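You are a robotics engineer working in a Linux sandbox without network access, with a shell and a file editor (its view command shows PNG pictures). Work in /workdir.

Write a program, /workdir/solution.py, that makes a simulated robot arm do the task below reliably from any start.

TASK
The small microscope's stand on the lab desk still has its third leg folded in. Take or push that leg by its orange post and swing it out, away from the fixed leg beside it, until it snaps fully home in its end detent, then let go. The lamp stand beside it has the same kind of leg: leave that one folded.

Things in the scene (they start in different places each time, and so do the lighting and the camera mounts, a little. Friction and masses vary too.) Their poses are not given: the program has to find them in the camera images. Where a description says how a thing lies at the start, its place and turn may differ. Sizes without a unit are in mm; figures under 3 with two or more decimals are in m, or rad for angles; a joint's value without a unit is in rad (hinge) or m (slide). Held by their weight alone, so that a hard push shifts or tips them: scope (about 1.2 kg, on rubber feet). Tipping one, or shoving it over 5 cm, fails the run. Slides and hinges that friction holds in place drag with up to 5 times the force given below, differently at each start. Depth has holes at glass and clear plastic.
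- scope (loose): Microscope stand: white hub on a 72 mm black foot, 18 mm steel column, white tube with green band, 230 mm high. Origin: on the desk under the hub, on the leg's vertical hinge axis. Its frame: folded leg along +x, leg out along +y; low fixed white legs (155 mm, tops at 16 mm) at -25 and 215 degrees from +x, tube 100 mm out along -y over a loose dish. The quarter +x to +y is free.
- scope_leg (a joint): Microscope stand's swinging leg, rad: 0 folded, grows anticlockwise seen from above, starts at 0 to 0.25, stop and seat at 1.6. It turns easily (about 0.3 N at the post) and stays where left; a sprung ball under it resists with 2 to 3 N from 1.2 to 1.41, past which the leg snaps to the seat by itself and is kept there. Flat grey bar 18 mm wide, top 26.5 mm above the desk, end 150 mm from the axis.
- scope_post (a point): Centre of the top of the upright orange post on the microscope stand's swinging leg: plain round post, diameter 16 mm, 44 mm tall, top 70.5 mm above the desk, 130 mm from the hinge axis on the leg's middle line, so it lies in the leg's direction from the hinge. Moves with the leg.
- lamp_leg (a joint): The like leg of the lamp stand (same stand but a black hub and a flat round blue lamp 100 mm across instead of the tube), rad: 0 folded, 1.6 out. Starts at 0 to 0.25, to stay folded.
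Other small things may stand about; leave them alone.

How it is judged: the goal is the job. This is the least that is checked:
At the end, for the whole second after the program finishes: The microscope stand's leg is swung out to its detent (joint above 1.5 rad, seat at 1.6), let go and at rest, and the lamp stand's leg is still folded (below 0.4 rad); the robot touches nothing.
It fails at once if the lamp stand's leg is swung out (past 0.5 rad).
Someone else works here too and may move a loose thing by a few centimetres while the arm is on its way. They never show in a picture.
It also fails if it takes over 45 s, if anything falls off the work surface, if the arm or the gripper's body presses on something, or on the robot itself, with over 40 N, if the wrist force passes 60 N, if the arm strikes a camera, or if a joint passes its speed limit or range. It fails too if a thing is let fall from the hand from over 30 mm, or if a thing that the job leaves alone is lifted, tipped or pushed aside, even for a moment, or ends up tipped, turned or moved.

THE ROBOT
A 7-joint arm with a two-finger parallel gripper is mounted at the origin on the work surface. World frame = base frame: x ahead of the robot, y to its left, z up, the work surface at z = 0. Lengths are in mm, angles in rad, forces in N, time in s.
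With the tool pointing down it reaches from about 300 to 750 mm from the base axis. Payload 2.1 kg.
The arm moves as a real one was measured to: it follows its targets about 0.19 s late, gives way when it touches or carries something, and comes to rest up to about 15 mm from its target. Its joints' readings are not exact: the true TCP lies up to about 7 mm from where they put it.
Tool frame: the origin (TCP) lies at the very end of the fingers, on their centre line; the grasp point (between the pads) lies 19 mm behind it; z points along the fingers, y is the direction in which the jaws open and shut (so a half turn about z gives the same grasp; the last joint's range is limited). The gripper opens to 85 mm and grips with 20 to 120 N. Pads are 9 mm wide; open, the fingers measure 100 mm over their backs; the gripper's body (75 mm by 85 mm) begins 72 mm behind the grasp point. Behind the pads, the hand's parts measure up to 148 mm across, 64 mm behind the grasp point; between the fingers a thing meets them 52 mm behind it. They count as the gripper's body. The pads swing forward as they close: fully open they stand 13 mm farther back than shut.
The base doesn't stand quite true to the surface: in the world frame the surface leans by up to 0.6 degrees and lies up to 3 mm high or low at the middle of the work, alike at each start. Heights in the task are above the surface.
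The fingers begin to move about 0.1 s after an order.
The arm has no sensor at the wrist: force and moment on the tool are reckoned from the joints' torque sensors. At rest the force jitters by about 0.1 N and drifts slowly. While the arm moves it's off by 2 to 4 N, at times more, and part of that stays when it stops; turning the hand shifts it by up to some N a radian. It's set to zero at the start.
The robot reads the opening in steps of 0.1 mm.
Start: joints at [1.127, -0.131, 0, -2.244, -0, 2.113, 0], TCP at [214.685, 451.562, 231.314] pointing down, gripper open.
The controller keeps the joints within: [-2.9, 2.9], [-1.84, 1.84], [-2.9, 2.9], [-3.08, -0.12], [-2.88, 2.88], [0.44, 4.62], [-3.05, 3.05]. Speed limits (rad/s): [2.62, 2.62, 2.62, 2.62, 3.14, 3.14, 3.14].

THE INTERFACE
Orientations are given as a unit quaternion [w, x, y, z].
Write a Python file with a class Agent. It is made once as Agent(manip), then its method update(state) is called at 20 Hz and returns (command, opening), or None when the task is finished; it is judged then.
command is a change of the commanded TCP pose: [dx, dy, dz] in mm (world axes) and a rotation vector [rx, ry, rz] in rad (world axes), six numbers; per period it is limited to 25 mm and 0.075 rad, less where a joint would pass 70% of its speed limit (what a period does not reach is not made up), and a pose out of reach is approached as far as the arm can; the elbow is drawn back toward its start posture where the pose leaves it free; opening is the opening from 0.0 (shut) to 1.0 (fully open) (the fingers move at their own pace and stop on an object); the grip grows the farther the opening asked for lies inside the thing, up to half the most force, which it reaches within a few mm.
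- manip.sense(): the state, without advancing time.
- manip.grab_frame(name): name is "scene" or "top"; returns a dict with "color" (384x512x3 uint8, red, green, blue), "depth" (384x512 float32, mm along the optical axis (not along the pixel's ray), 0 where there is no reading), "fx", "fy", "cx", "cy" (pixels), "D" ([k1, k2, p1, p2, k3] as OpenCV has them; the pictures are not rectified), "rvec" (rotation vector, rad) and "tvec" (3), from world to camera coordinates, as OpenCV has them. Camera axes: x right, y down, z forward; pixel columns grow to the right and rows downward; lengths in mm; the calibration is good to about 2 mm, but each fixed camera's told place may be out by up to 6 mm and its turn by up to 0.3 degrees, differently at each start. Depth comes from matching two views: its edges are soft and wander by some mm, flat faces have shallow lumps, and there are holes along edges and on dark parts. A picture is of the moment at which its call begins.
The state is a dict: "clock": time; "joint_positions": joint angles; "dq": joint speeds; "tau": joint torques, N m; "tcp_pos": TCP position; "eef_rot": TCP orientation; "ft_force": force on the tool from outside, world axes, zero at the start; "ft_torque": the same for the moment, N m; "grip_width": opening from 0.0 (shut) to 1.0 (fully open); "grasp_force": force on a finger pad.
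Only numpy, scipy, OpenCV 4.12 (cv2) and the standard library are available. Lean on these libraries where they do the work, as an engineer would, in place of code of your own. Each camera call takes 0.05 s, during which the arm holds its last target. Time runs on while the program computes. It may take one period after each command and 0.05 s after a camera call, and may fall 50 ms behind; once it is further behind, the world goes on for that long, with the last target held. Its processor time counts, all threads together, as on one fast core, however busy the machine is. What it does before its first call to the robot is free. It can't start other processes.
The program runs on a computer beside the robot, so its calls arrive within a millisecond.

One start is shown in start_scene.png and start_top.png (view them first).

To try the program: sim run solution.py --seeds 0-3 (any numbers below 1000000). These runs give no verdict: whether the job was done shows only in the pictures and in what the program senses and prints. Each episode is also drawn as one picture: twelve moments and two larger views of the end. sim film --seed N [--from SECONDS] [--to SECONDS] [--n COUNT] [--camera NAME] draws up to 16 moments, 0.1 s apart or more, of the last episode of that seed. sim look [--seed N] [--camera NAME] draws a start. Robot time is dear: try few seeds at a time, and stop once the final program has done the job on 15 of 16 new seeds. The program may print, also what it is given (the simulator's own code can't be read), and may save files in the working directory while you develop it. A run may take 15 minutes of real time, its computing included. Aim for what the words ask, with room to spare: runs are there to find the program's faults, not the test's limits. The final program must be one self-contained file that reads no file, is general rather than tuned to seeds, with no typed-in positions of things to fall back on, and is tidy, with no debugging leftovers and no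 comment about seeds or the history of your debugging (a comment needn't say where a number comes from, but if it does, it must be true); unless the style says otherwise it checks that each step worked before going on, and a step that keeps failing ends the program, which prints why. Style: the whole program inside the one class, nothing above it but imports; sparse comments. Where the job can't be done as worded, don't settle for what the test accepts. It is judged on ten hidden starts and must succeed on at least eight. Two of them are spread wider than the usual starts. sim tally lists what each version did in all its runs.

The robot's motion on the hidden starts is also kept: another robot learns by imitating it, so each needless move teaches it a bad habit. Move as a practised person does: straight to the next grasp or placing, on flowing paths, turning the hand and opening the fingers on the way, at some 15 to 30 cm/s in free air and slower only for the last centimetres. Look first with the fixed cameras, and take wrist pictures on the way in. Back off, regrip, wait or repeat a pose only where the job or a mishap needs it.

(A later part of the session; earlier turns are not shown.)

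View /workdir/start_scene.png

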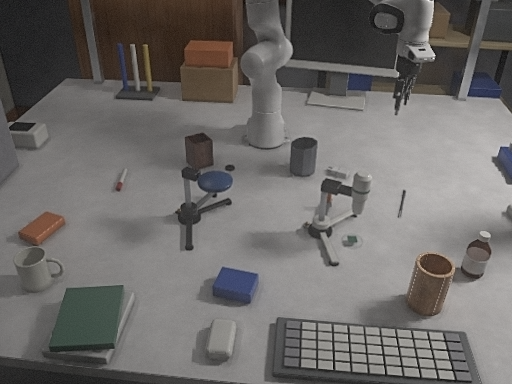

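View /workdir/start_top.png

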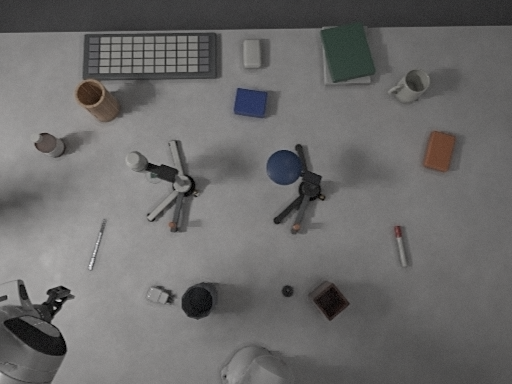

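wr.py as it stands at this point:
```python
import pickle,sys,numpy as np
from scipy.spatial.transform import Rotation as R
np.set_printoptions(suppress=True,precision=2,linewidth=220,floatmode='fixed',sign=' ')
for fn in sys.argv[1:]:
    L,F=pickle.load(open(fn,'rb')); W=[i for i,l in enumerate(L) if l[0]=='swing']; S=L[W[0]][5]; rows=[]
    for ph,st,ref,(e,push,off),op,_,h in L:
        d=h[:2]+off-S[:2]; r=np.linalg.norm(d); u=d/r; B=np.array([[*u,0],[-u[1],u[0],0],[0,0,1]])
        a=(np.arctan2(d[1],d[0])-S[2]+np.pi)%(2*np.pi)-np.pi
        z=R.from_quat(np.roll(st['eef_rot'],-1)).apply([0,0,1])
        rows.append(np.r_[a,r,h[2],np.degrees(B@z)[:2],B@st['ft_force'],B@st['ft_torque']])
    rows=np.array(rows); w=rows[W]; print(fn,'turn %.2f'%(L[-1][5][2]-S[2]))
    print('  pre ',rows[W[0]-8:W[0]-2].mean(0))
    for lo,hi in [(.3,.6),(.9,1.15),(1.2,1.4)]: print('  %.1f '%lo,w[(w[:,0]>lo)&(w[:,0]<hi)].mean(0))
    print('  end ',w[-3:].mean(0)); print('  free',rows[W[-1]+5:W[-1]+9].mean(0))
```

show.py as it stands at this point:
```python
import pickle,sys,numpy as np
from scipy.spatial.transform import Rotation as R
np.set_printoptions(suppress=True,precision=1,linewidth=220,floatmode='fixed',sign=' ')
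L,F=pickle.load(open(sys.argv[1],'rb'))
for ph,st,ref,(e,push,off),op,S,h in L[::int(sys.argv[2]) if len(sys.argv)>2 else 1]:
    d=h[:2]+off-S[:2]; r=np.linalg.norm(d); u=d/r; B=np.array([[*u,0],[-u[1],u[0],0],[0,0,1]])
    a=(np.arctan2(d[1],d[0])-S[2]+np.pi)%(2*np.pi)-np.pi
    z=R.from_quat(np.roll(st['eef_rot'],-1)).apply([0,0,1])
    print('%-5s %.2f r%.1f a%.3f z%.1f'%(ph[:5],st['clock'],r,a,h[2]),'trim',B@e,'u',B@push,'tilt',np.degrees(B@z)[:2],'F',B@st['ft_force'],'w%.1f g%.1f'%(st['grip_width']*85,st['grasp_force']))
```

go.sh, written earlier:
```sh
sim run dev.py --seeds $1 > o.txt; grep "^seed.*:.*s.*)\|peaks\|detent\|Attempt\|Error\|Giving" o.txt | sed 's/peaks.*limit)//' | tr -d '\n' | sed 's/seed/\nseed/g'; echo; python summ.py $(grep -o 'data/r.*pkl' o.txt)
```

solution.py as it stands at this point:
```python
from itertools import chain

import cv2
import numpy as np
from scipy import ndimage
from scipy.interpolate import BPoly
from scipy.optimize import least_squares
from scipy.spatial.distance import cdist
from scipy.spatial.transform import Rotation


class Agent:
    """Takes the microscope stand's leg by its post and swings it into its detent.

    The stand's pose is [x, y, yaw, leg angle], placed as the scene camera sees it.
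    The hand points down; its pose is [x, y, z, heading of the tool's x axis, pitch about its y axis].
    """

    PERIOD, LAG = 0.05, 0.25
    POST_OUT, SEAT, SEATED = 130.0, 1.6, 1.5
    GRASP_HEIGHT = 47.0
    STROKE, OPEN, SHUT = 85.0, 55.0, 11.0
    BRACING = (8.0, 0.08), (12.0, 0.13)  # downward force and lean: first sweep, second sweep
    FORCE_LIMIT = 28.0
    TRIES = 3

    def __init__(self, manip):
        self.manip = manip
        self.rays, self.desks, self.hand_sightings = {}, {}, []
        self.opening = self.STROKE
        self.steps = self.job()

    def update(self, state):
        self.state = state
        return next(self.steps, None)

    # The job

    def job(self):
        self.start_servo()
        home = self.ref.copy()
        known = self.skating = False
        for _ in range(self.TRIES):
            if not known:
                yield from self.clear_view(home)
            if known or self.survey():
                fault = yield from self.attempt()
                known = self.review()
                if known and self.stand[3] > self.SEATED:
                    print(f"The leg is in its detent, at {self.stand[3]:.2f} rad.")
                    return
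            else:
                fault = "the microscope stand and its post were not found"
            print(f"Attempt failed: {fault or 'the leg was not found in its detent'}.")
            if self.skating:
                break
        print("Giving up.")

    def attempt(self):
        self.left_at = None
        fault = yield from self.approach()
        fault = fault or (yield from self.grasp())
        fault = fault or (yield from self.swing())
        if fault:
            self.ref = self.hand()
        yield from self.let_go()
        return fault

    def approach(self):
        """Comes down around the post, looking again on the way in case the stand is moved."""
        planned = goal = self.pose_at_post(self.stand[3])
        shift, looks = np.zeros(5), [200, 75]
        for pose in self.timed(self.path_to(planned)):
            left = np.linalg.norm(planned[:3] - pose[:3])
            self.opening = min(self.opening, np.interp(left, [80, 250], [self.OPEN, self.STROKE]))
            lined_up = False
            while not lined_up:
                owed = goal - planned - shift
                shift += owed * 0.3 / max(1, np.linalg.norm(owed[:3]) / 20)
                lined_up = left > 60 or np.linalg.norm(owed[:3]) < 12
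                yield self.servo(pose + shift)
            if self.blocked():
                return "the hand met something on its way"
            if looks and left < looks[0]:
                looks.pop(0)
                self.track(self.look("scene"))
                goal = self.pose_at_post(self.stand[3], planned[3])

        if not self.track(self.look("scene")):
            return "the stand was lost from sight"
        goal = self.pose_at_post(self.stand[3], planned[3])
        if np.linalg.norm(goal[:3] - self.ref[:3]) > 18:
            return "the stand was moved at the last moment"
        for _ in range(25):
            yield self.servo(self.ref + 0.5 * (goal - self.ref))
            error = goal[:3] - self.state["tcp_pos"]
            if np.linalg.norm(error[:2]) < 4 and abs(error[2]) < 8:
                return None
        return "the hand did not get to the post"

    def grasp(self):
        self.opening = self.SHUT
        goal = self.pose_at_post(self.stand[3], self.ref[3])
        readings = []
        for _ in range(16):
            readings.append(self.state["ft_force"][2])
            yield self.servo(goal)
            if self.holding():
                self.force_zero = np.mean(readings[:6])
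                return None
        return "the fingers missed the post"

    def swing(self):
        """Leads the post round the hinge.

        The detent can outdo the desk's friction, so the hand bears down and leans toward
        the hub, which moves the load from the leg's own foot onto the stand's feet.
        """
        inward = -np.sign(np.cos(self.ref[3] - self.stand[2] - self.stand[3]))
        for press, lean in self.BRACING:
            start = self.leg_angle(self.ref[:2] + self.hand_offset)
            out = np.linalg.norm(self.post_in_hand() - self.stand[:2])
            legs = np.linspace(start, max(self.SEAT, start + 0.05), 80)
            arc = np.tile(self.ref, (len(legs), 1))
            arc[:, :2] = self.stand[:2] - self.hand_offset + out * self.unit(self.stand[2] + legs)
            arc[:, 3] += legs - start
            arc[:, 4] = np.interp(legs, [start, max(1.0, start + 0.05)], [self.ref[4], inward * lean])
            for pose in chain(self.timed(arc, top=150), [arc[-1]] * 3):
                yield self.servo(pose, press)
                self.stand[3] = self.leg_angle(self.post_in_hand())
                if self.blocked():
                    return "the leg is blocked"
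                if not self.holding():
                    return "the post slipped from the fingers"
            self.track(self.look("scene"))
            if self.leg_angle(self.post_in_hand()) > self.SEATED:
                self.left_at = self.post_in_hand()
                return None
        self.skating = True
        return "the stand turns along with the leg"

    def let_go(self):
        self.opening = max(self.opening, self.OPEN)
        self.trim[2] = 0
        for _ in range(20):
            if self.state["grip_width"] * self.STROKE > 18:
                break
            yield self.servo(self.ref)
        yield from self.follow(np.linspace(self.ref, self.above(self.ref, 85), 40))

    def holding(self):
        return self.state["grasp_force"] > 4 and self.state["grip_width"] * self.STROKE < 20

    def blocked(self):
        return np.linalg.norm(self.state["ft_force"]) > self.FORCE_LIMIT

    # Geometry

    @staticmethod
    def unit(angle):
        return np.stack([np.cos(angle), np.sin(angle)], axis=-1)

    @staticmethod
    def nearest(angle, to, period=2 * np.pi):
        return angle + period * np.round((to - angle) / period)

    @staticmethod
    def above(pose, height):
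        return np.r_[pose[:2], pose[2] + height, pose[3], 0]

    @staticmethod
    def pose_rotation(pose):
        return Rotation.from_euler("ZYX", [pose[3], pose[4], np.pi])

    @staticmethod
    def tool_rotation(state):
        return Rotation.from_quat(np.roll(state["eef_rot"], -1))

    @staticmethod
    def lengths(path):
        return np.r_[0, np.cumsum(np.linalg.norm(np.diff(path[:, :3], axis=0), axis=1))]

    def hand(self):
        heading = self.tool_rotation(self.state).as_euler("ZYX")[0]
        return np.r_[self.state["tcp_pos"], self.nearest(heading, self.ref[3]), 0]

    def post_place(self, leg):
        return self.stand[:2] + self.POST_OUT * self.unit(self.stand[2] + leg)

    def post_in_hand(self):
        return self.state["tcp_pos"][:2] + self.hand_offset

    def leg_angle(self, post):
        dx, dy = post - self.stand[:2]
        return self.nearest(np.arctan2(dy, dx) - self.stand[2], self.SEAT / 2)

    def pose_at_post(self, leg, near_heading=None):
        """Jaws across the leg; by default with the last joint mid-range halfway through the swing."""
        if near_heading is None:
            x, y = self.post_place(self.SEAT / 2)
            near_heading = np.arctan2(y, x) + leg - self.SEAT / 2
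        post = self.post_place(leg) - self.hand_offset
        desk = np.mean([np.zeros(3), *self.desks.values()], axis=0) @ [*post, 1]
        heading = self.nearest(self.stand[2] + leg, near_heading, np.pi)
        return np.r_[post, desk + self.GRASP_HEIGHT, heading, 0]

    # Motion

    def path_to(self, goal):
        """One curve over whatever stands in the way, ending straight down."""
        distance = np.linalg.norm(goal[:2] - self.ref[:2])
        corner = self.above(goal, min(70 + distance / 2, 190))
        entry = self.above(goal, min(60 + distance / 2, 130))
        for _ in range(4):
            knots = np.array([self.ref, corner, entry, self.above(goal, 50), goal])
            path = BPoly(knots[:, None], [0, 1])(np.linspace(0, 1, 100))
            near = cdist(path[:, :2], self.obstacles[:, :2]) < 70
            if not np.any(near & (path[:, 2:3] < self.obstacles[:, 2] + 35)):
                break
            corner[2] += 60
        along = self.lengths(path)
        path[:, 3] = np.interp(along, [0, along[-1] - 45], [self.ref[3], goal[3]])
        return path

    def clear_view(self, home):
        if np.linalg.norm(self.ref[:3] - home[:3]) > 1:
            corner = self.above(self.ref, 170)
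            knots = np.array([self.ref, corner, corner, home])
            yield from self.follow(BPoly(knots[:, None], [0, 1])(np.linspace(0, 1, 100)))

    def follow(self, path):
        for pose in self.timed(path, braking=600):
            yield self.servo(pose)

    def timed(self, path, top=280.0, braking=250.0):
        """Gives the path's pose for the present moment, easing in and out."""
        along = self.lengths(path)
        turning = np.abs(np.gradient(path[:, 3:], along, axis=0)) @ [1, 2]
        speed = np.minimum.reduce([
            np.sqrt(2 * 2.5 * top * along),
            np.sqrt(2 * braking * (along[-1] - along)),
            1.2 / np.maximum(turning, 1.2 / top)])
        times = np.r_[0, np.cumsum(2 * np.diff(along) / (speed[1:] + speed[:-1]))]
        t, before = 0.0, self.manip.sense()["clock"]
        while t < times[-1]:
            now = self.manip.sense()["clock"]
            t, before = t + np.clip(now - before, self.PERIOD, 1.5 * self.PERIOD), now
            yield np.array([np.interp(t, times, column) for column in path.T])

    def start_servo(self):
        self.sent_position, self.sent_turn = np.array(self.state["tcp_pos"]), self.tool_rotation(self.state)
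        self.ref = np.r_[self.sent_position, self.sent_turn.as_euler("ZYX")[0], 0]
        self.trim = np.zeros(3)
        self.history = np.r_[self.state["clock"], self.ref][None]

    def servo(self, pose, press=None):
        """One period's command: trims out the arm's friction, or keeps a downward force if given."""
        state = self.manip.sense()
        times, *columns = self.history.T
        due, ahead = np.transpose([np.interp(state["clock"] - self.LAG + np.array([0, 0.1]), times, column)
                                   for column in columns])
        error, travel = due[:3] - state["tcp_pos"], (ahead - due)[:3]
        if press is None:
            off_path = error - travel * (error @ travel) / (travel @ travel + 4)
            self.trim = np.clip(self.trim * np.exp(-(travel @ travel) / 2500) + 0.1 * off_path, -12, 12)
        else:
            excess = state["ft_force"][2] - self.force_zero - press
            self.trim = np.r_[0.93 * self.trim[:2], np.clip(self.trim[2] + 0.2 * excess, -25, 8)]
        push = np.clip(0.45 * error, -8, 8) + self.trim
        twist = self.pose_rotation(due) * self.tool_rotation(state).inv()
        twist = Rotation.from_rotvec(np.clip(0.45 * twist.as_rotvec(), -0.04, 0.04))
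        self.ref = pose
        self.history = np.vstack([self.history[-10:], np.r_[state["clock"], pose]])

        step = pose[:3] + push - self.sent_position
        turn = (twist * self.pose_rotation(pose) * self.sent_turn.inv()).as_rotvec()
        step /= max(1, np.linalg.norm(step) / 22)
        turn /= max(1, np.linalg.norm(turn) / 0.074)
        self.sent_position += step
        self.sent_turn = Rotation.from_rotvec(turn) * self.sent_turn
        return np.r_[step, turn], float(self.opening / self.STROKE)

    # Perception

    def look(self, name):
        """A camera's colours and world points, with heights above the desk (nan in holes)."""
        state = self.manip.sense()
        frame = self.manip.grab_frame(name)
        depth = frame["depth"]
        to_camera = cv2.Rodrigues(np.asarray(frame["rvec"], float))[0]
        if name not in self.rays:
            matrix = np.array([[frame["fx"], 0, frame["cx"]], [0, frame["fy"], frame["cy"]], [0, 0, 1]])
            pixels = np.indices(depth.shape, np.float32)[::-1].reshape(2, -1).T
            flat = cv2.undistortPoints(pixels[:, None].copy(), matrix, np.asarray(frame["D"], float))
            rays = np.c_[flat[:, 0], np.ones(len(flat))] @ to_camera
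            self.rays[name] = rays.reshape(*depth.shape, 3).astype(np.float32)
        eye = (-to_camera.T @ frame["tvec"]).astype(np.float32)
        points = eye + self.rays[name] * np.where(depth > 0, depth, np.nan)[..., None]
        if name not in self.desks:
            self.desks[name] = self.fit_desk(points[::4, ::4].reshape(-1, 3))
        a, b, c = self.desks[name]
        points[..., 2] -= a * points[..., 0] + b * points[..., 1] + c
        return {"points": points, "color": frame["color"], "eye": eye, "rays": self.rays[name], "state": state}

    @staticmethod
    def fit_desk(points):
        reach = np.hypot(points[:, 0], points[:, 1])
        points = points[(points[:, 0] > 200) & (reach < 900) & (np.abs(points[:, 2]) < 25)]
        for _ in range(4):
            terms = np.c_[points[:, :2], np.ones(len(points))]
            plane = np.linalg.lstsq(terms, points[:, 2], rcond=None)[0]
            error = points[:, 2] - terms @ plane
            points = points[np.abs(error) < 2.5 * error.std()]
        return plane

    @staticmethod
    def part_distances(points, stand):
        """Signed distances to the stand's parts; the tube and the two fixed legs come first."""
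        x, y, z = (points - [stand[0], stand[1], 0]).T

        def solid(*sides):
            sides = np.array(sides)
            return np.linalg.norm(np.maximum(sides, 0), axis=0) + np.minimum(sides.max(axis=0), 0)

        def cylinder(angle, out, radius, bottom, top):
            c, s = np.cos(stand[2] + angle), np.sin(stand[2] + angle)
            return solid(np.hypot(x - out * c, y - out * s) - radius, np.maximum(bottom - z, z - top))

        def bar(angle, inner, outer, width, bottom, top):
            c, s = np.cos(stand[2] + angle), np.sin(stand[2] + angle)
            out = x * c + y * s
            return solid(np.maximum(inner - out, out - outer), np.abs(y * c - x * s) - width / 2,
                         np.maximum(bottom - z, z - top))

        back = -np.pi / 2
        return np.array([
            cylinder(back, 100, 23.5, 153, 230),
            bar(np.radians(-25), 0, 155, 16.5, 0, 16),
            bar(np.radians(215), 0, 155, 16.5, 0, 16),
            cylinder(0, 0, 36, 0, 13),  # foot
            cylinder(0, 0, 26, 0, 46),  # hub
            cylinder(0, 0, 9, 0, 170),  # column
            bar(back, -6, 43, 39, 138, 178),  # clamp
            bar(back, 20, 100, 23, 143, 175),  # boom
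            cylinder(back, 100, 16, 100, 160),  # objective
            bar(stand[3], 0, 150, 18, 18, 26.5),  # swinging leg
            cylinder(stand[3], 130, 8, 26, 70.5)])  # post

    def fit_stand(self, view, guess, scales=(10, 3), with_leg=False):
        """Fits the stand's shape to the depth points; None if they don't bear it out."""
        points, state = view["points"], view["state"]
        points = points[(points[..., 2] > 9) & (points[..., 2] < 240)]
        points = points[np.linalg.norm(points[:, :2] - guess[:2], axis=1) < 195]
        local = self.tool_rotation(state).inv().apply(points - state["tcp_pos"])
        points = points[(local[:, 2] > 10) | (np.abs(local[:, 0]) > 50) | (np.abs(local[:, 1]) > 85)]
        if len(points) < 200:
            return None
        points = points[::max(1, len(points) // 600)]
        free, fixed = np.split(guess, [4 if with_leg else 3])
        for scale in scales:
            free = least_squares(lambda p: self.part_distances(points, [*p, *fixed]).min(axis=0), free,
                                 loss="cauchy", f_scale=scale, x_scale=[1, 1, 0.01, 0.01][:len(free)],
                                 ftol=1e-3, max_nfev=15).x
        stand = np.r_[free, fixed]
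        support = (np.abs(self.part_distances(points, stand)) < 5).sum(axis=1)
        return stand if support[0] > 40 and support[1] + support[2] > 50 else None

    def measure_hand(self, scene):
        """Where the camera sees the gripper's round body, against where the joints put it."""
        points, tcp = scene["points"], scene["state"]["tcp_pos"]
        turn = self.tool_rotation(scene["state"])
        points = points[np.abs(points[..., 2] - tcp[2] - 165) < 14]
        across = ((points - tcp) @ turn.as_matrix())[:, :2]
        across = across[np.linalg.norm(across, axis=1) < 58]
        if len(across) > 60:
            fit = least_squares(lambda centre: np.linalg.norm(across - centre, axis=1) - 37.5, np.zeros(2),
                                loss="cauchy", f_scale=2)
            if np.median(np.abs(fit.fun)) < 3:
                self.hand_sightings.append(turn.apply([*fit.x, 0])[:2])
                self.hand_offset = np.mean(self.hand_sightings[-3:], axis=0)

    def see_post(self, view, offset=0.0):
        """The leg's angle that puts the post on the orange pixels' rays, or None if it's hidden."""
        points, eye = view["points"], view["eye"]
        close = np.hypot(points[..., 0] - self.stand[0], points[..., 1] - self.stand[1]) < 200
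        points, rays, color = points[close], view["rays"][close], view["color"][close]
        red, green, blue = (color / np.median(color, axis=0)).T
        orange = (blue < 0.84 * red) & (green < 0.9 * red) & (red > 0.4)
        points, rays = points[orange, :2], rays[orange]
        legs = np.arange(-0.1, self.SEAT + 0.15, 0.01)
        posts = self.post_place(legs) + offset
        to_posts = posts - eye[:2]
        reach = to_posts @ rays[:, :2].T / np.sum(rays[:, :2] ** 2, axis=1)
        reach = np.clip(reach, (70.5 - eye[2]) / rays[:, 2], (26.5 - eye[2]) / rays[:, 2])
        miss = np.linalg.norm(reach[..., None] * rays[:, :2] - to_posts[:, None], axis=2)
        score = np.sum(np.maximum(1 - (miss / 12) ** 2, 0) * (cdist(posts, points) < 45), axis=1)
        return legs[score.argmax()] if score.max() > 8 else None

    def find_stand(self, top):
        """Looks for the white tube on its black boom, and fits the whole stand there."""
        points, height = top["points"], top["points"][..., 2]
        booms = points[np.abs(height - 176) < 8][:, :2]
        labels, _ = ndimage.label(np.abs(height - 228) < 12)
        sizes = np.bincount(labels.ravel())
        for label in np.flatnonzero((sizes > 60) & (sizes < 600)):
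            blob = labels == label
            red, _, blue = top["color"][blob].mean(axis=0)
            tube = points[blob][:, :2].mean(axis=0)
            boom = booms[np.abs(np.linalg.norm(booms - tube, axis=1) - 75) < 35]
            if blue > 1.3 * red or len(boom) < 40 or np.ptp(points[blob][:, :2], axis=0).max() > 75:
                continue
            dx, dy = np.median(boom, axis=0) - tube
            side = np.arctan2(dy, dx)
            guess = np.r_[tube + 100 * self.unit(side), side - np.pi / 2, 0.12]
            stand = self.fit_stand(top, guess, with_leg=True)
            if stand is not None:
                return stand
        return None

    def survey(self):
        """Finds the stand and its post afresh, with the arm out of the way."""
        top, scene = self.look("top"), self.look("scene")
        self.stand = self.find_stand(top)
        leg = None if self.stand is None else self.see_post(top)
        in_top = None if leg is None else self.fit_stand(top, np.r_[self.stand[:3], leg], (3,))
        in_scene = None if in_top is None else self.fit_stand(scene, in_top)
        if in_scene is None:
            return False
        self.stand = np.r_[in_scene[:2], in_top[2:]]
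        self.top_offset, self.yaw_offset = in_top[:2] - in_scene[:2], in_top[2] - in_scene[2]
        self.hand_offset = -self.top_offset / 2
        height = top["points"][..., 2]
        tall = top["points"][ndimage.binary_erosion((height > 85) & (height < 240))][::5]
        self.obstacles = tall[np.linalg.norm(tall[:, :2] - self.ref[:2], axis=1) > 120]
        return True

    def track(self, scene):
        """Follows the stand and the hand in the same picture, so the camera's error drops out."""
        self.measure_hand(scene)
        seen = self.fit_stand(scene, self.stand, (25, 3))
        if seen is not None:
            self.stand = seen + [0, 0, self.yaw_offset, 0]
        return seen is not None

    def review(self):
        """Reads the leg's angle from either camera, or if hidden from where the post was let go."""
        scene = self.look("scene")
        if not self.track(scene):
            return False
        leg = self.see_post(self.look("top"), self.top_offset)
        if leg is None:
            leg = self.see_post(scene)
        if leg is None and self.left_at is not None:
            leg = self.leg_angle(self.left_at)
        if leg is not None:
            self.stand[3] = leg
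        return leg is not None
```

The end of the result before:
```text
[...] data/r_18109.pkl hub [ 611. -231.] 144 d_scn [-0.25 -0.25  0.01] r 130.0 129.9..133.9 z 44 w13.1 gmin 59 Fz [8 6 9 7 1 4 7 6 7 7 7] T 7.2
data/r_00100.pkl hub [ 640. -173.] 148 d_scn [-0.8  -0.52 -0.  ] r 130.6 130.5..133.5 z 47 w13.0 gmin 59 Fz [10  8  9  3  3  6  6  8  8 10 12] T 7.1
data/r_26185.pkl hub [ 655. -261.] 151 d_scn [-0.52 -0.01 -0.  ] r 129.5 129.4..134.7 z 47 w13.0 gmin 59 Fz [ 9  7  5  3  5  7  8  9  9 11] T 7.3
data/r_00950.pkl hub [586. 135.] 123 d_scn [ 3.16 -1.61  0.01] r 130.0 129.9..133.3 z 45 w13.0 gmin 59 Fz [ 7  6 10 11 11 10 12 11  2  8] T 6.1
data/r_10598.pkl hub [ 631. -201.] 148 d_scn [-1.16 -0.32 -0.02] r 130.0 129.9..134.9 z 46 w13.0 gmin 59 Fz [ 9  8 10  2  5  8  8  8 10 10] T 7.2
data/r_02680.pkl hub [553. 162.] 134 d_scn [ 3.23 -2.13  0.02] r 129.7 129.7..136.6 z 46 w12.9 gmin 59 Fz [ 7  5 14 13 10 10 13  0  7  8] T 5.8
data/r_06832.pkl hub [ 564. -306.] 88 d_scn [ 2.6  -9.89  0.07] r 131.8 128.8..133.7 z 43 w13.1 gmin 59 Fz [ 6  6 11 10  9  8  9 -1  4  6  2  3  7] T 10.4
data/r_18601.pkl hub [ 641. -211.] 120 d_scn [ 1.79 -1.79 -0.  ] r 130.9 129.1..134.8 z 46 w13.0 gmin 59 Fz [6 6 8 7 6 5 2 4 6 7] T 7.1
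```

```bash
cd /workdir; awk '/^seed 15:/,/^seed 16:/' o.txt; awk '/^seed 18:/,/^seed 19:/' o.txt; python wr.py data/r_00950.pkl data/r_06832.pkl data/r_02680.pkl; python show.py data/r_06832.pkl 2 | sed -n 42,102p; ls pics/*_18.png pics/*_15.png; cp pics/*_18.png a.png; cp pics/*_15.png b.png
```

View /workdir/a.png

View /workdir/b.png

```text
seed 15: ran (7.5 s, 0.05 s of it while the program computed)
  peaks (forces smoothed over 0.04 s; joint_speed as a share of its limit): {'wrist_N': 14.18, 'joint_speed': 0.41}
  printed:
    fit - top 0.1 [586.205 135.159  -4.129   0.215] 22ms
      post scn 0.22999999999999984 None
    fit - top 0.1 [585.608 135.395  -4.14    0.23 ] 10ms
    fit - scn 0.1 [583.356 133.86   -4.144   0.23 ] 17ms
      hand [-3.901  2.824]
    fit approach scn 1.35 [583.416 133.485  -4.147   0.23 ] 20ms
      hand [-2.924  3.459]
    fit approach scn 1.95 [582.775 135.053  -4.153   0.23 ] 30ms
      hand [-3.07   3.962]
    fit approach scn 2.75 [582.911 135.211  -4.154   0.23 ] 21ms
      hand [-2.203  3.402]
    fit swing scn 5.2 [586.882 132.907  -4.132   1.582] 20ms
      hand [-2.484  2.75 ]
    fit review scn 6.15 [587.166 132.725  -4.127   1.582] 21ms
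      post top None 1.53
      post scn 1.5099999999999991 1.53
    The leg is in its detent, at 1.51 rad.
    data/r_00950.pkl
seed 16: ran (8.55 s)
seed 18: ran (11.85 s)
  peaks (forces smoothed over 0.04 s; joint_speed as a share of its limit): {'wrist_N': 12.49, 'joint_speed': 0.39}
  printed:
    fit - top 0.1 [ 564.437 -305.753    1.543    0.189] 20ms
      post scn 0.20999999999999983 None
    fit - top 0.1 [ 564.316 -304.778    1.533    0.21 ] 9ms
    fit - scn 0.1 [ 560.815 -301.852    1.518    0.21 ] 17ms
      hand [-0.534  7.74 ]
    fit approach scn 2.45 [ 561.523 -301.66     1.522    0.21 ] 19ms
      hand [-1.153  7.545]
    fit approach scn 3.05 [ 560.835 -301.356    1.518    0.21 ] 20ms
      hand [-1.138  7.266]
    fit approach scn 3.85 [ 561.065 -301.848    1.513    0.21 ] 15ms
      hand [-1.382  6.574]
    fit swing scn 6.3 [ 562.631 -308.259    1.563    1.596] 23ms
      hand [-0.772  5.958]
    fit review scn 7.25 [ 562.572 -306.573    1.565    1.596] 19ms
      post top None 1.514
      post scn 1.4999999999999991 1.514
    Attempt failed: the leg was not found in its detent.
      hand [-0.889  6.379]
    fit approach scn 7.4 [ 562.735 -309.662    1.571    1.5  ] 18ms
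      hand [-0.797  6.201]
    fit approach scn 7.6 [ 562.186 -309.291    1.578    1.5  ] 18ms
      hand [-1.504  6.354]
    fit approach scn 8.4 [ 562.433 -310.471    1.581    1.5  ] 17ms
      hand [-1.517  5.998]
    fit swing scn 9.55 [ 563.322 -309.268    1.576    1.581] 19ms
      hand [-1.218  6.184]
    fit review scn 10.5 [ 562.944 -311.514    1.589    1.581] 20ms
      post top None 1.568
      post scn 1.5399999999999991 1.568
    The leg is in its detent, at 1.54 rad.
    data/r_06832.pkl
seed 19: ran (8.5 s)
data/r_00950.pkl turn 0.03
  pre  [  0.23 129.23  45.46  -0.31   0.87  -1.61   1.89   2.54  -0.55   0.14  -0.37]
  0.3  [  0.43 130.68  44.77   1.72   0.73   5.83   1.46  10.83   0.04  -1.27  -0.45]
  0.9  [  1.02 132.13  44.73   4.85  -0.19   9.36  -1.48  11.63  -0.10  -1.72   0.01]
  1.2  [  1.29 131.33  44.87   4.87  -0.34   5.55  -3.20   8.40  -0.25  -0.86   0.13]
  end  [  1.56 133.16  44.92   4.40  -0.28   3.90  -1.38   9.15   0.17  -0.30   0.15]
  free [  1.59 130.22  45.70   4.26  -0.16   1.26   0.02   1.26  -0.14   0.43   0.08]
data/r_06832.pkl turn 0.08
  pre  [  0.23 130.71  42.50  -0.04   0.74  -1.41  -1.97   0.65  -0.23  -0.09  -0.39]
  0.3  [  0.44 132.40  42.40   2.48   0.16   4.95  -1.80   9.29   0.41  -1.35  -0.73]
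  0.9  [  1.04 129.22  42.19   4.34  -0.15   4.98  -3.16   8.46  -0.07  -1.25  -0.29]
  1.2  [  1.32 130.28  42.41   4.18  -0.22  -1.82  -2.56   0.81   0.15   0.75  -0.41]
  end  [  1.69 132.63  42.20   3.47  -0.08   4.74  -1.01   7.40   0.02  -0.92  -0.00]
  free [  1.73 130.97  41.68   3.90  -0.17   0.01  -0.42   0.73  -0.16   0.01  -0.02]
data/r_02680.pkl turn 0.03
  pre  [  0.26 128.56  46.77  -0.18   0.91  -2.38  -1.14   2.25   0.55  -0.60   0.37]
  0.3  [  0.46 130.54  46.12   1.53   0.68   5.98  -0.47  12.02   0.65  -2.51   0.01]
  0.9  [  1.00 133.44  46.31   4.95  -0.24   7.77  -2.05  11.23   0.43  -2.64   0.21]
  1.2  [  1.30 134.72  46.82   4.82  -0.45   1.42  -2.22   2.81   0.50  -0.58   0.16]
  end  [  1.55 136.45  46.60   4.65  -0.42   4.58  -1.06   8.25   0.42  -1.58   0.25]
  free [  1.60 131.00  47.73   4.44  -0.21   0.71   0.01   0.08  -0.01   0.25  -0.13]
swing 4.35 r131.8 a0.197 z43.0 trim [-1.2 -5.7 -1.9] u [-2.0 -5.0 -2.1] tilt [ 0.3  0.3] F [-2.0  0.2  0.7] w13.1 g59.4
swing 4.45 r132.0 a0.197 z42.7 trim [-1.0 -4.9 -3.8] u [-1.9 -4.2 -4.0] tilt [ 0.5  0.3] F [-1.4  0.4  4.2] w13.1 g59.9
swing 4.55 r132.0 a0.195 z42.6 trim [-0.9 -4.3 -4.7] u [-1.0 -2.9 -4.9] tilt [ 0.6  0.2] F [-0.7  1.0  6.5] w13.1 g60.2
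swing 4.65 r132.0 a0.198 z42.5 trim [-0.8 -3.7 -5.4] u [-0.9 -1.0 -5.5] tilt [ 0.7  0.1] F [ 1.1 -0.4  8.0] w13.1 g60.4
swing 4.75 r132.0 a0.230 z42.4 trim [-0.8 -3.2 -4.6] u [-1.0  0.9 -4.6] tilt [ 1.1  0.2] F [  1.8   0.8  10.7] w13.1 g60.7
swing 4.85 r132.1 a0.310 z42.4 trim [-0.9 -2.7 -3.7] u [-1.2  1.8 -3.7] tilt [ 1.7  0.2] F [ 4.5 -1.3 10.8] w13.1 g60.7
swing 4.95 r132.3 a0.417 z42.4 trim [-1.0 -2.2 -3.4] u [-1.4  1.8 -3.4] tilt [ 2.4  0.2] F [ 3.6 -1.2  8.4] w13.1 g60.7
swing 5.05 r132.6 a0.525 z42.4 trim [-1.1 -1.8 -3.4] u [-1.5  1.7 -3.5] tilt [ 2.9  0.1] F [ 4.6 -1.5  9.4] w13.1 g60.7
swing 5.15 r132.8 a0.629 z42.3 trim [-1.1 -1.5 -3.0] u [-1.6  1.8 -3.0] tilt [ 3.3 -0.1] F [ 5.5 -1.6 10.2] w13.1 g60.9
swing 5.25 r132.8 a0.733 z42.3 trim [-1.1 -1.2 -3.1] u [-1.6  1.8 -3.1] tilt [ 3.7 -0.1] F [ 4.9 -3.4  7.9] w13.1 g61.0
swing 5.35 r131.7 a0.840 z42.3 trim [-1.0 -0.9 -3.6] u [-1.0  1.7 -3.5] tilt [ 4.0 -0.1] F [ 4.5 -3.9  7.0] w13.1 g61.0
swing 5.45 r129.9 a0.954 z42.2 trim [-1.0 -0.7 -4.1] u [-0.2  1.1 -4.0] tilt [ 4.3 -0.1] F [ 5.4 -2.1  7.4] w13.1 g61.0
swing 5.55 r128.8 a1.074 z42.2 trim [-0.9 -0.5 -4.0] u [ 0.4  0.7 -4.0] tilt [ 4.4 -0.2] F [ 4.7 -3.1  8.6] w13.1 g61.1
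swing 5.65 r129.4 a1.195 z42.1 trim [-0.8 -0.3 -4.7] u [ 0.2  0.5 -4.6] tilt [ 4.4 -0.2] F [ 0.1 -3.5  5.0] w13.1 g60.8
swing 5.75 r130.0 a1.302 z42.5 trim [-0.7 -0.2 -8.4] u [ 0.1  0.8 -8.4] tilt [ 4.2 -0.2] F [-1.8 -3.6 -0.0] w13.1 g60.2
swing 5.85 r131.0 a1.392 z42.4 trim [ -0.6  -0.1 -11.0] u [ -0.3   1.1 -11.0] tilt [ 4.1 -0.2] F [-1.9 -2.0  2.3] w13.1 g60.3
swing 5.95 r131.7 a1.470 z42.2 trim [ -0.6  -0.1 -12.7] u [ -0.5   1.0 -12.6] tilt [ 4.1 -0.2] F [ 0.2 -1.2  4.6] w13.1 g60.5
swing 6.05 r132.3 a1.533 z42.1 trim [ -0.5  -0.0 -13.7] u [ -0.7   0.6 -13.7] tilt [ 4.0 -0.1] F [ 0.5 -0.6  5.8] w13.1 g60.7
swing 6.15 r132.7 a1.575 z42.1 trim [ -0.4   0.0 -14.3] u [ -0.8   0.3 -14.2] tilt [ 4.0 -0.1] F [ 0.8 -0.1  8.0] w13.1 g60.8
let_g 6.25 r135.0 a1.503 z42.0 trim [-0.5 -0.0  0.0] u [-1.0 -0.1  0.2] tilt [ 4.0  0.1] F [ 1.5 -0.7  6.7] w13.1 g60.9
let_g 6.40 r134.9 a1.512 z42.1 trim [-0.7 -0.1  0.1] u [-1.2 -0.4  0.2] tilt [ 4.1  0.2] F [ 2.3 -0.7  8.0] w13.1 g60.8
let_g 6.50 r134.0 a1.503 z42.0 trim [-0.8 -0.1  0.1] u [-0.9  0.1  0.3] tilt [ 4.0  0.2] F [-1.9  0.0 -0.0] w26.6 g0.0
let_g 6.60 r132.4 a1.483 z41.9 trim [-0.6  0.4  0.2] u [ 0.0  1.8  0.4] tilt [ 4.0  0.2] F [-0.5 -0.4  0.6] w41.5 g0.0
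let_g 6.70 r130.9 a1.477 z42.5 trim [-0.1  1.1  0.2] u [ 1.2  2.9  0.8] tilt [ 3.9  0.3] F [-0.9 -0.0  0.9] w54.6 g0.0
let_g 6.80 r129.5 a1.494 z45.5 trim [ 0.7  1.5  0.2] u [ 2.6  2.3  2.4] tilt [ 3.7  0.3] F [-0.5 -1.0 -1.8] w55.1 g0.0
let_g 6.90 r128.9 a1.524 z54.9 trim [ 1.4  0.8  0.2] u [ 3.6 -0.2  4.4] tilt [ 3.3  0.4] F [-1.3 -0.8 -2.6] w55.1 g0.0
let_g 7.00 r128.9 a1.558 z72.7 trim [ 1.9 -0.5  0.1] u [ 4.1 -3.6  5.7] tilt [ 2.7  0.5] F [-1.3  0.2 -1.4] w55.1 g0.0
let_g 7.10 r128.3 a1.582 z95.4 trim [ 2.5 -2.3  0.2] u [ 4.9 -6.8  4.3] tilt [ 1.8  0.8] F [-2.6  0.5  0.9] w55.1 g0.0
appro 7.20 r126.7 a1.596 z115.9 trim [ 3.5 -3.9  0.0] u [ 6.0 -6.8 -1.1] tilt [ 0.9  0.9] F [-0.9 -0.2  1.1] w55.1 g0.0
appro 7.45 r131.4 a1.495 z129.9 trim [ 4.4 -3.8 -0.6] u [ 5.3 -4.2 -1.8] tilt [ 0.1  0.9] F [-1.5 -0.2  0.1] w55.1 g0.0
appro 7.55 r134.5 a1.476 z126.1 trim [ 4.0 -3.5 -0.5] u [ 2.3 -2.5 -0.3] tilt [ 0.5  0.6] F [-2.6  0.4 -0.6] w55.1 g0.0
appro 7.70 r136.6 a1.472 z117.8 trim [ 2.5 -2.6 -0.4] u [-0.1 -1.5 -0.8] tilt [ 0.8  0.4] F [-0.5  0.3  1.9] w55.1 g0.0
appro 7.80 r134.8 a1.481 z108.5 trim [ 1.1 -1.9 -0.3] u [-1.1 -1.3 -2.5] tilt [ 0.5  0.4] F [-0.8 -1.2  2.5] w55.1 g0.0
appro 7.90 r133.2 a1.490 z94.4 trim [ 0.2 -1.5 -0.3] u [-1.3 -1.3 -2.6] tilt [ 0.4  0.4] F [-0.6  0.2  1.6] w55.1 g0.0
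appro 8.00 r132.5 a1.495 z78.1 trim [-0.4 -1.3 -0.3] u [-1.5 -1.2 -1.6] tilt [ 0.5  0.4] F [-0.6 -0.6  0.6] w55.1 g0.0
appro 8.10 r132.4 a1.495 z63.0 trim [-0.8 -1.2 -0.2] u [-1.9 -0.9 -0.1] tilt [ 0.7  0.3] F [ 0.1 -0.4  0.7] w55.1 g0.0
appro 8.20 r132.4 a1.494 z51.7 trim [-1.3 -1.0 -0.2] u [-2.4 -0.7  0.9] tilt [ 0.8  0.2] F [-1.0 -1.2  0.3] w55.1 g0.0
appro 8.30 r132.3 a1.495 z45.0 trim [-1.7 -0.8 -0.1] u [-2.7 -0.6  1.0] tilt [ 0.9  0.2] F [-1.8 -0.1  1.1] w55.1 g0.0
grasp 8.45 r132.9 a1.484 z41.8 trim [-2.1 -0.8  0.0] u [-3.0 -0.6  0.4] tilt [ 0.8  0.2] F [-2.5 -0.3  0.5] w55.1 g0.0
grasp 8.55 r132.6 a1.485 z41.8 trim [-2.4 -0.7 -0.0] u [-3.2 -0.6 -0.1] tilt [ 0.7  0.3] F [-2.1 -0.4  1.6] w55.1 g0.0
grasp 8.65 r132.6 a1.486 z41.9 trim [-2.8 -0.7 -0.1] u [-3.7 -0.3 -0.2] tilt [ 0.7  0.3] F [-1.8 -0.5  1.2] w41.6 g0.0
grasp 8.75 r132.6 a1.487 z41.9 trim [-3.3 -0.3 -0.1] u [-4.5  0.4 -0.3] tilt [ 0.7  0.3] F [-2.0 -0.6  1.2] w26.7 g0.0
swing 8.85 r132.5 a1.488 z42.0 trim [-3.3 -0.1 -0.9] u [-4.4  0.6 -1.1] tilt [ 0.7  0.3] F [ 1.2 -0.8  5.5] w13.1 g60.9
swing 8.95 r132.5 a1.494 z42.2 trim [-2.9 -0.1 -4.1] u [-4.0  0.2 -4.4] tilt [ 0.6  0.3] F [-0.7  0.1  0.9] w13.1 g59.7
swing 9.05 r132.5 a1.494 z42.1 trim [-2.5 -0.1 -6.6] u [-3.6  0.3 -6.9] tilt [ 0.7  0.3] F [ 0.7 -0.2  3.7] w13.1 g60.1
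swing 9.15 r132.8 a1.498 z42.1 trim [-2.1 -0.1 -9.0] u [-2.3  0.9 -9.2] tilt [ 1.3  0.1] F [-0.5  0.1  3.9] w13.1 g60.2
swing 9.25 r133.2 a1.517 z42.2 trim [-1.8 -0.0 -9.9] u [ -2.2   1.5 -10.2] tilt [ 2.5  0.1] F [ 4.0 -2.3  7.9] w13.1 g60.6
swing 9.35 r133.5 a1.543 z42.2 trim [ -1.6   0.0 -10.6] u [ -2.1   2.1 -10.9] tilt [ 3.2  0.1] F [ 4.7 -0.6  7.6] w13.1 g60.6
swing 9.45 r133.7 a1.570 z42.2 trim [ -1.4   0.1 -11.4] u [ -2.0   1.7 -11.7] tilt [ 3.7  0.2] F [ 4.8 -0.5  8.5] w13.1 g60.7
let_g 9.60 r134.9 a1.609 z42.1 trim [-1.6  0.4 -0.1] u [-2.3  0.8 -0.4] tilt [ 3.9  0.1] F [ 5.1 -1.4  9.2] w13.1 g60.8
let_g 9.70 r134.7 a1.610 z42.2 trim [-1.9  0.5 -0.2] u [-2.5  0.9 -0.5] tilt [ 3.9  0.1] F [-0.7 -0.8  1.0] w19.1 g0.0
let_g 9.80 r132.9 a1.608 z41.7 trim [-1.9  0.7 -0.3] u [-1.6  1.2 -0.3] tilt [ 3.9  0.1] F [ 0.1 -1.3  0.9] w34.0 g0.0
let_g 9.90 r131.4 a1.607 z41.6 trim [-1.5  1.0 -0.3] u [-0.6  1.5 -0.3] tilt [ 3.9  0.1] F [-0.0  0.1  0.1] w49.0 g0.0
let_g 10.00 r130.2 a1.614 z43.1 trim [-0.8  1.0 -0.2] u [ 0.6  1.2  0.7] tilt [ 3.8  0.1] F [-0.5 -0.3  0.1] w54.9 g0.0
let_g 10.10 r128.6 a1.628 z48.5 trim [ 0.2  0.7 -0.2] u [ 2.4 -0.0  3.0] tilt [ 3.6  0.2] F [-0.8 -1.1 -1.7] w55.1 g0.0
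let_g 10.20 r128.1 a1.651 z61.8 trim [ 1.1 -0.3 -0.1] u [ 3.5 -2.3  5.0] tilt [ 3.2  0.4] F [-0.9  0.3 -1.8] w55.1 g0.0
let_g 10.30 r127.9 a1.676 z82.6 trim [ 1.8 -1.6 -0.1] u [ 4.2 -5.2  5.4] tilt [ 2.4  0.6] F [-1.3 -0.7 -1.5] w55.1 g0.0
let_g 10.40 r127.9 a1.692 z105.2 trim [ 2.6 -3.3 -0.0] u [ 5.0 -7.9  2.7] tilt [ 1.4  0.7] F [-1.1  0.7 -0.3] w55.1 g0.0
pics/film_61_15.png
pics/film_61_18.png
```

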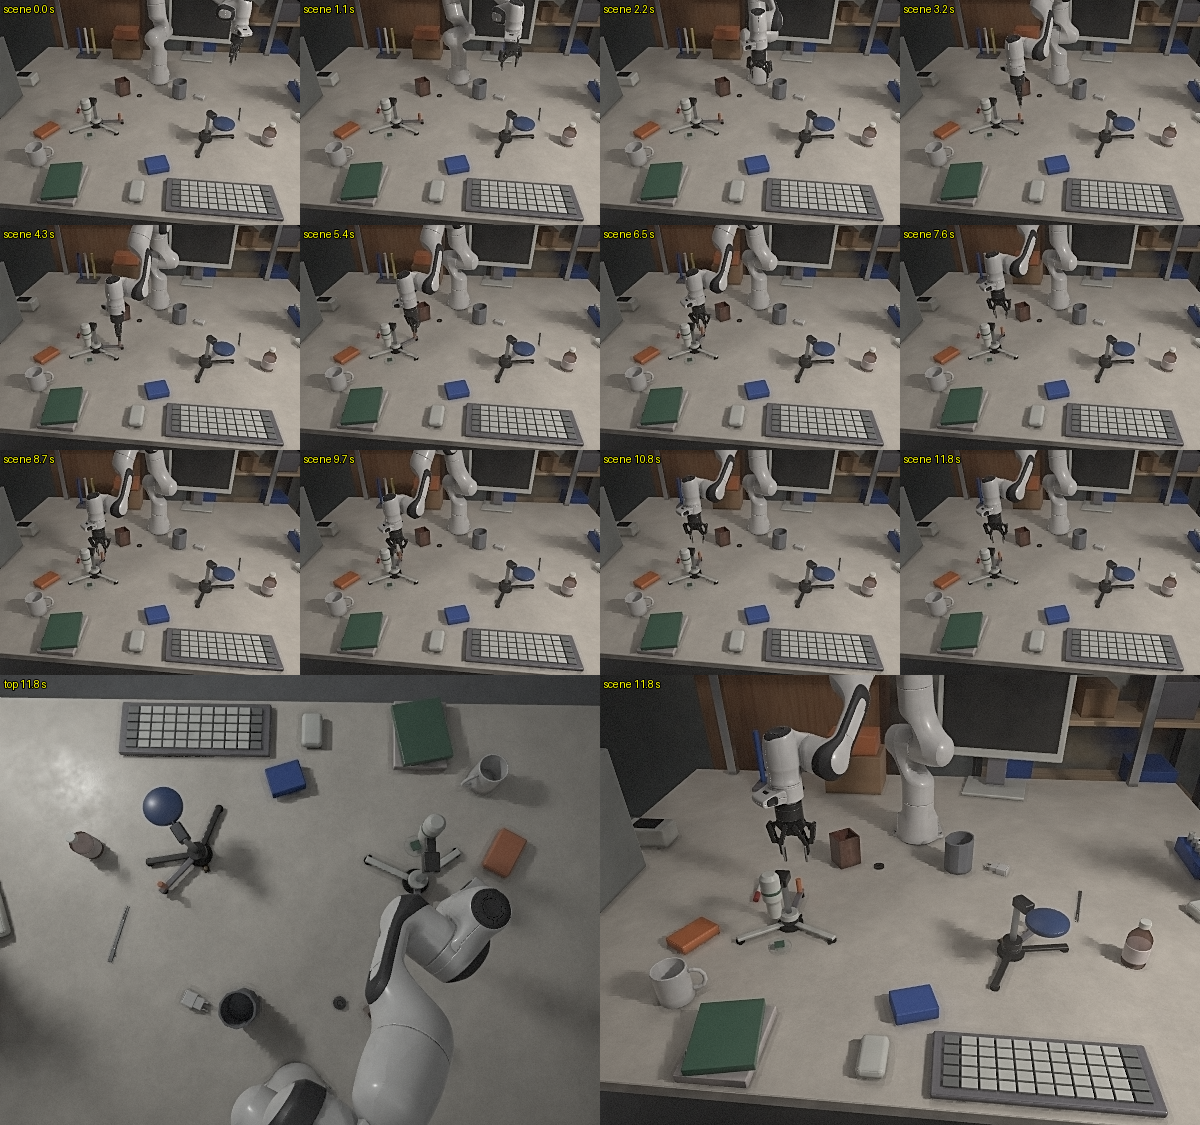

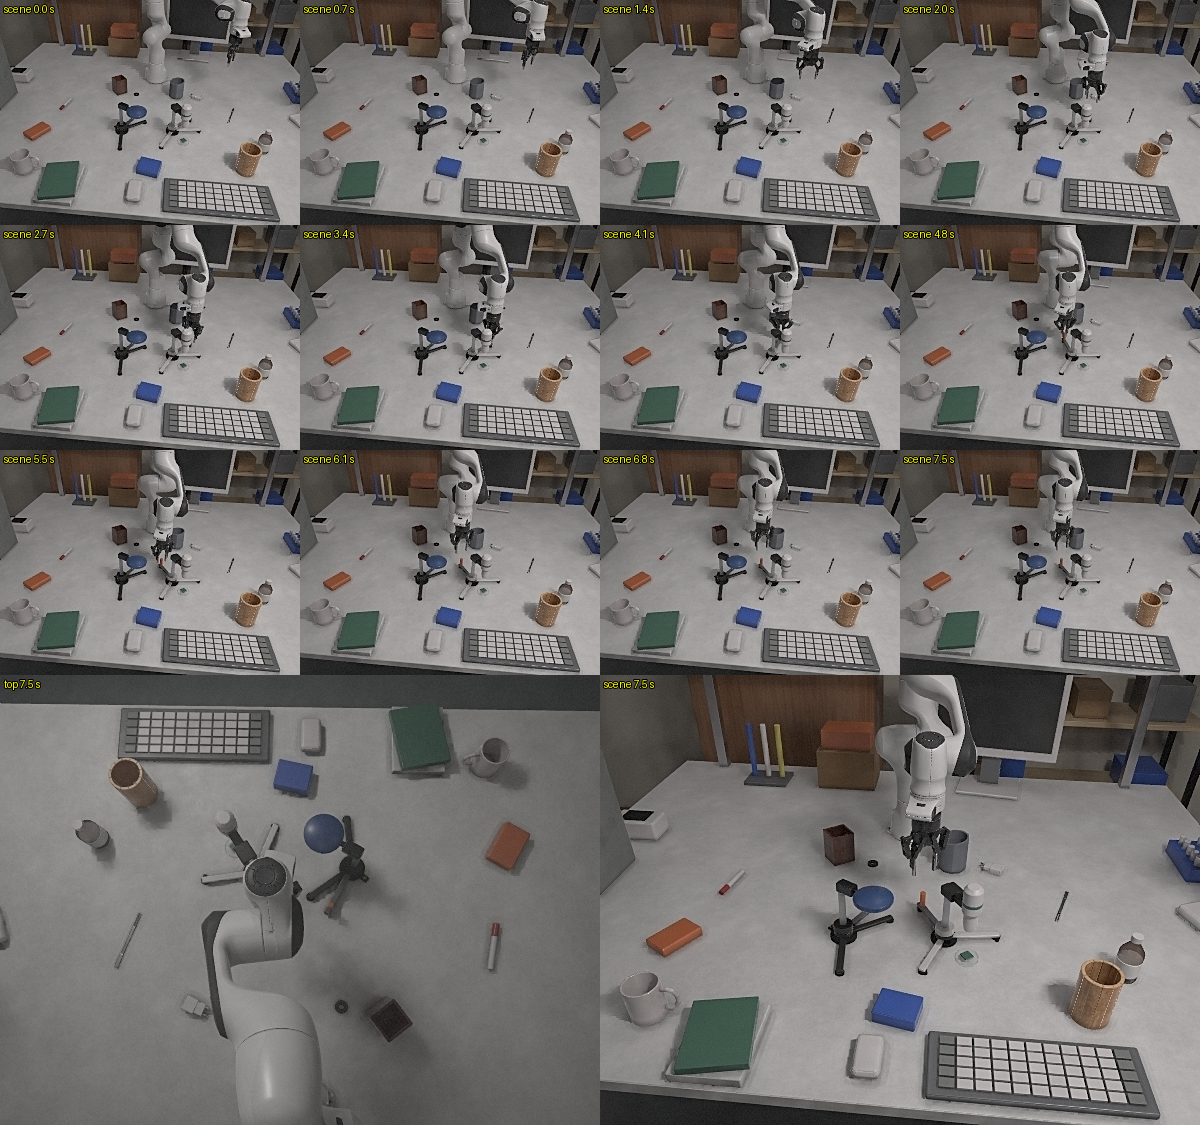

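```bash
cd /workdir; python - <<'E'
s=open('solution.py').read()
def rep(a,b):
    global s
    assert a in s,a
    s=s.replace(a,b)
rep("POST_OUT, SEAT, SEATED = 130.0, 1.6, 1.5\n","POST_OUT, SEAT, SEATED = 130.0, 1.6, 1.535\n    OVERDRIVE = 0.06  # the arm gives way, and a stiff leg has to be taken right up to its stop\n")
rep("max(self.SEAT, start + 0.05)","max(self.SEAT, start) + self.OVERDRIVE")
rep("(8.0, 0.08), (12.0, 0.13)","(9.0, 0.08), (12.0, 0.13)")
rep("STROKE, OPEN, SHUT = 85.0, 55.0, 11.0","STROKE, OPEN, RELEASED, SHUT = 85.0, 55.0, 42.0, 11.0")
rep("max(self.opening, self.OPEN)","max(self.opening, self.RELEASED)")
rep("min(self.opening, np.interp(left, [80, 250], [self.OPEN, self.STROKE]))","np.interp(left, [80, 250], [self.OPEN, self.STROKE])")
rep("                self.force_zero = np.mean(readings[:6])\n","                self.force_zero, self.reaching = np.mean(readings[:6]), 0.0\n")
rep('''            self.trim = np.r_[0.93 * self.trim[:2], np.clip(self.trim[2] + 0.2 * excess, -25, 8)]
''','''            # Joint friction makes the hand ride up once the arm starts to reach outward.
            outward = travel[:2] @ due[:2] / np.linalg.norm(due[:2])
            reaching = np.clip(outward / 3, self.reaching, 1)
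            rise, self.reaching = 0.2 * excess - 8 * (reaching - self.reaching), reaching
            self.trim = np.r_[0.93 * self.trim[:2], np.clip(self.trim[2] + rise, -25, 8)]
''')
rep('''        if fault:
            self.ref = self.hand()
''','''        self.ref = np.r_[self.state["tcp_pos"], self.ref[3:]]
''')
i=s.index("    def hand(self)"); j=s.index("    def post_place"); hand=s[i:j]; s=s[:i]+s[j:]
open('solution.py','w').write(s)
w=open('wrap.txt').read().replace("    def update(s,st):",hand+"    def update(s,st):").replace("*1e3%1e5)","*1e5%1e7)"); open('wrap.txt','w').write(w)
E
cat solution.py wrap.txt > dev.py; for s in 7 15 17-18 2; do sh go.sh $s; grep "post scn" o.txt | grep -v "None$"; done
```

```text

seed 7: ran (8.8 s)  : {'wrist_N': 12.7, 'joint_speed': 0.38}    The leg is in its detent, at 1.62 rad.
data/r_936458.pkl hub [ 634. -287.] 120 d_scn [-0.7   2.06 -0.02] r 131.4 131.4..133.8 z 48 w12.9 gmin 59 Fz [ 8  7 11  9  8  3  9 10  9 10 13] T 7.4
      post scn 1.619999999999999 1.625

seed 15: ran (7.5 s)  : {'wrist_N': 15.73, 'joint_speed': 0.41}    The leg is in its detent, at 1.62 rad.
data/r_95070.pkl hub [586. 135.] 123 d_scn [-0.18  0.49 -0.01] r 130.1 130.0..134.6 z 45 w13.0 gmin 59 Fz [ 7  6 13 12 12 12 13 10  9 12] T 6.1
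      post scn 1.619999999999999 1.645

seed 17: ran (7.3 s)  : {'wrist_N': 16.39, 'joint_speed': 0.41}    The leg is in its detent, at 1.66 rad.
seed 18: ran (8.65 s)  : {'wrist_N': 13.37, 'joint_speed': 0.39}    The leg is in its detent, at 1.57 rad.
data/r_268086.pkl hub [553. 162.] 134 d_scn [-0.42  0.25 -0.01] r 129.7 129.7..138.3 z 46 w12.9 gmin 59 Fz [ 7  5 15 14 11 11 14  6 10 11] T 5.9
data/r_683257.pkl hub [ 564. -306.] 88 d_scn [ 3.46 -5.43  0.03] r 131.8 128.8..132.9 z 43 w13.1 gmin 59 Fz [ 6  7 11 11 10  9 10  1  8  9] T 7.2
      post scn 1.659999999999999 1.665
      post scn 1.5699999999999992 1.616

seed 2: ran (7.55 s)  : {'wrist_N': 16.51, 'joint_speed': 0.43}    The leg is in its detent, at 1.65 rad.
data/r_2621625.pkl hub [486.  95.] 121 d_scn [-1.19  1.22 -0.02] r 129.9 129.8..137.6 z 46 w13.0 gmin 59 Fz [ 6  4 12 13 11  8 13 11  5 10 12] T 6.2
      post scn 1.649999999999999 1.671
```

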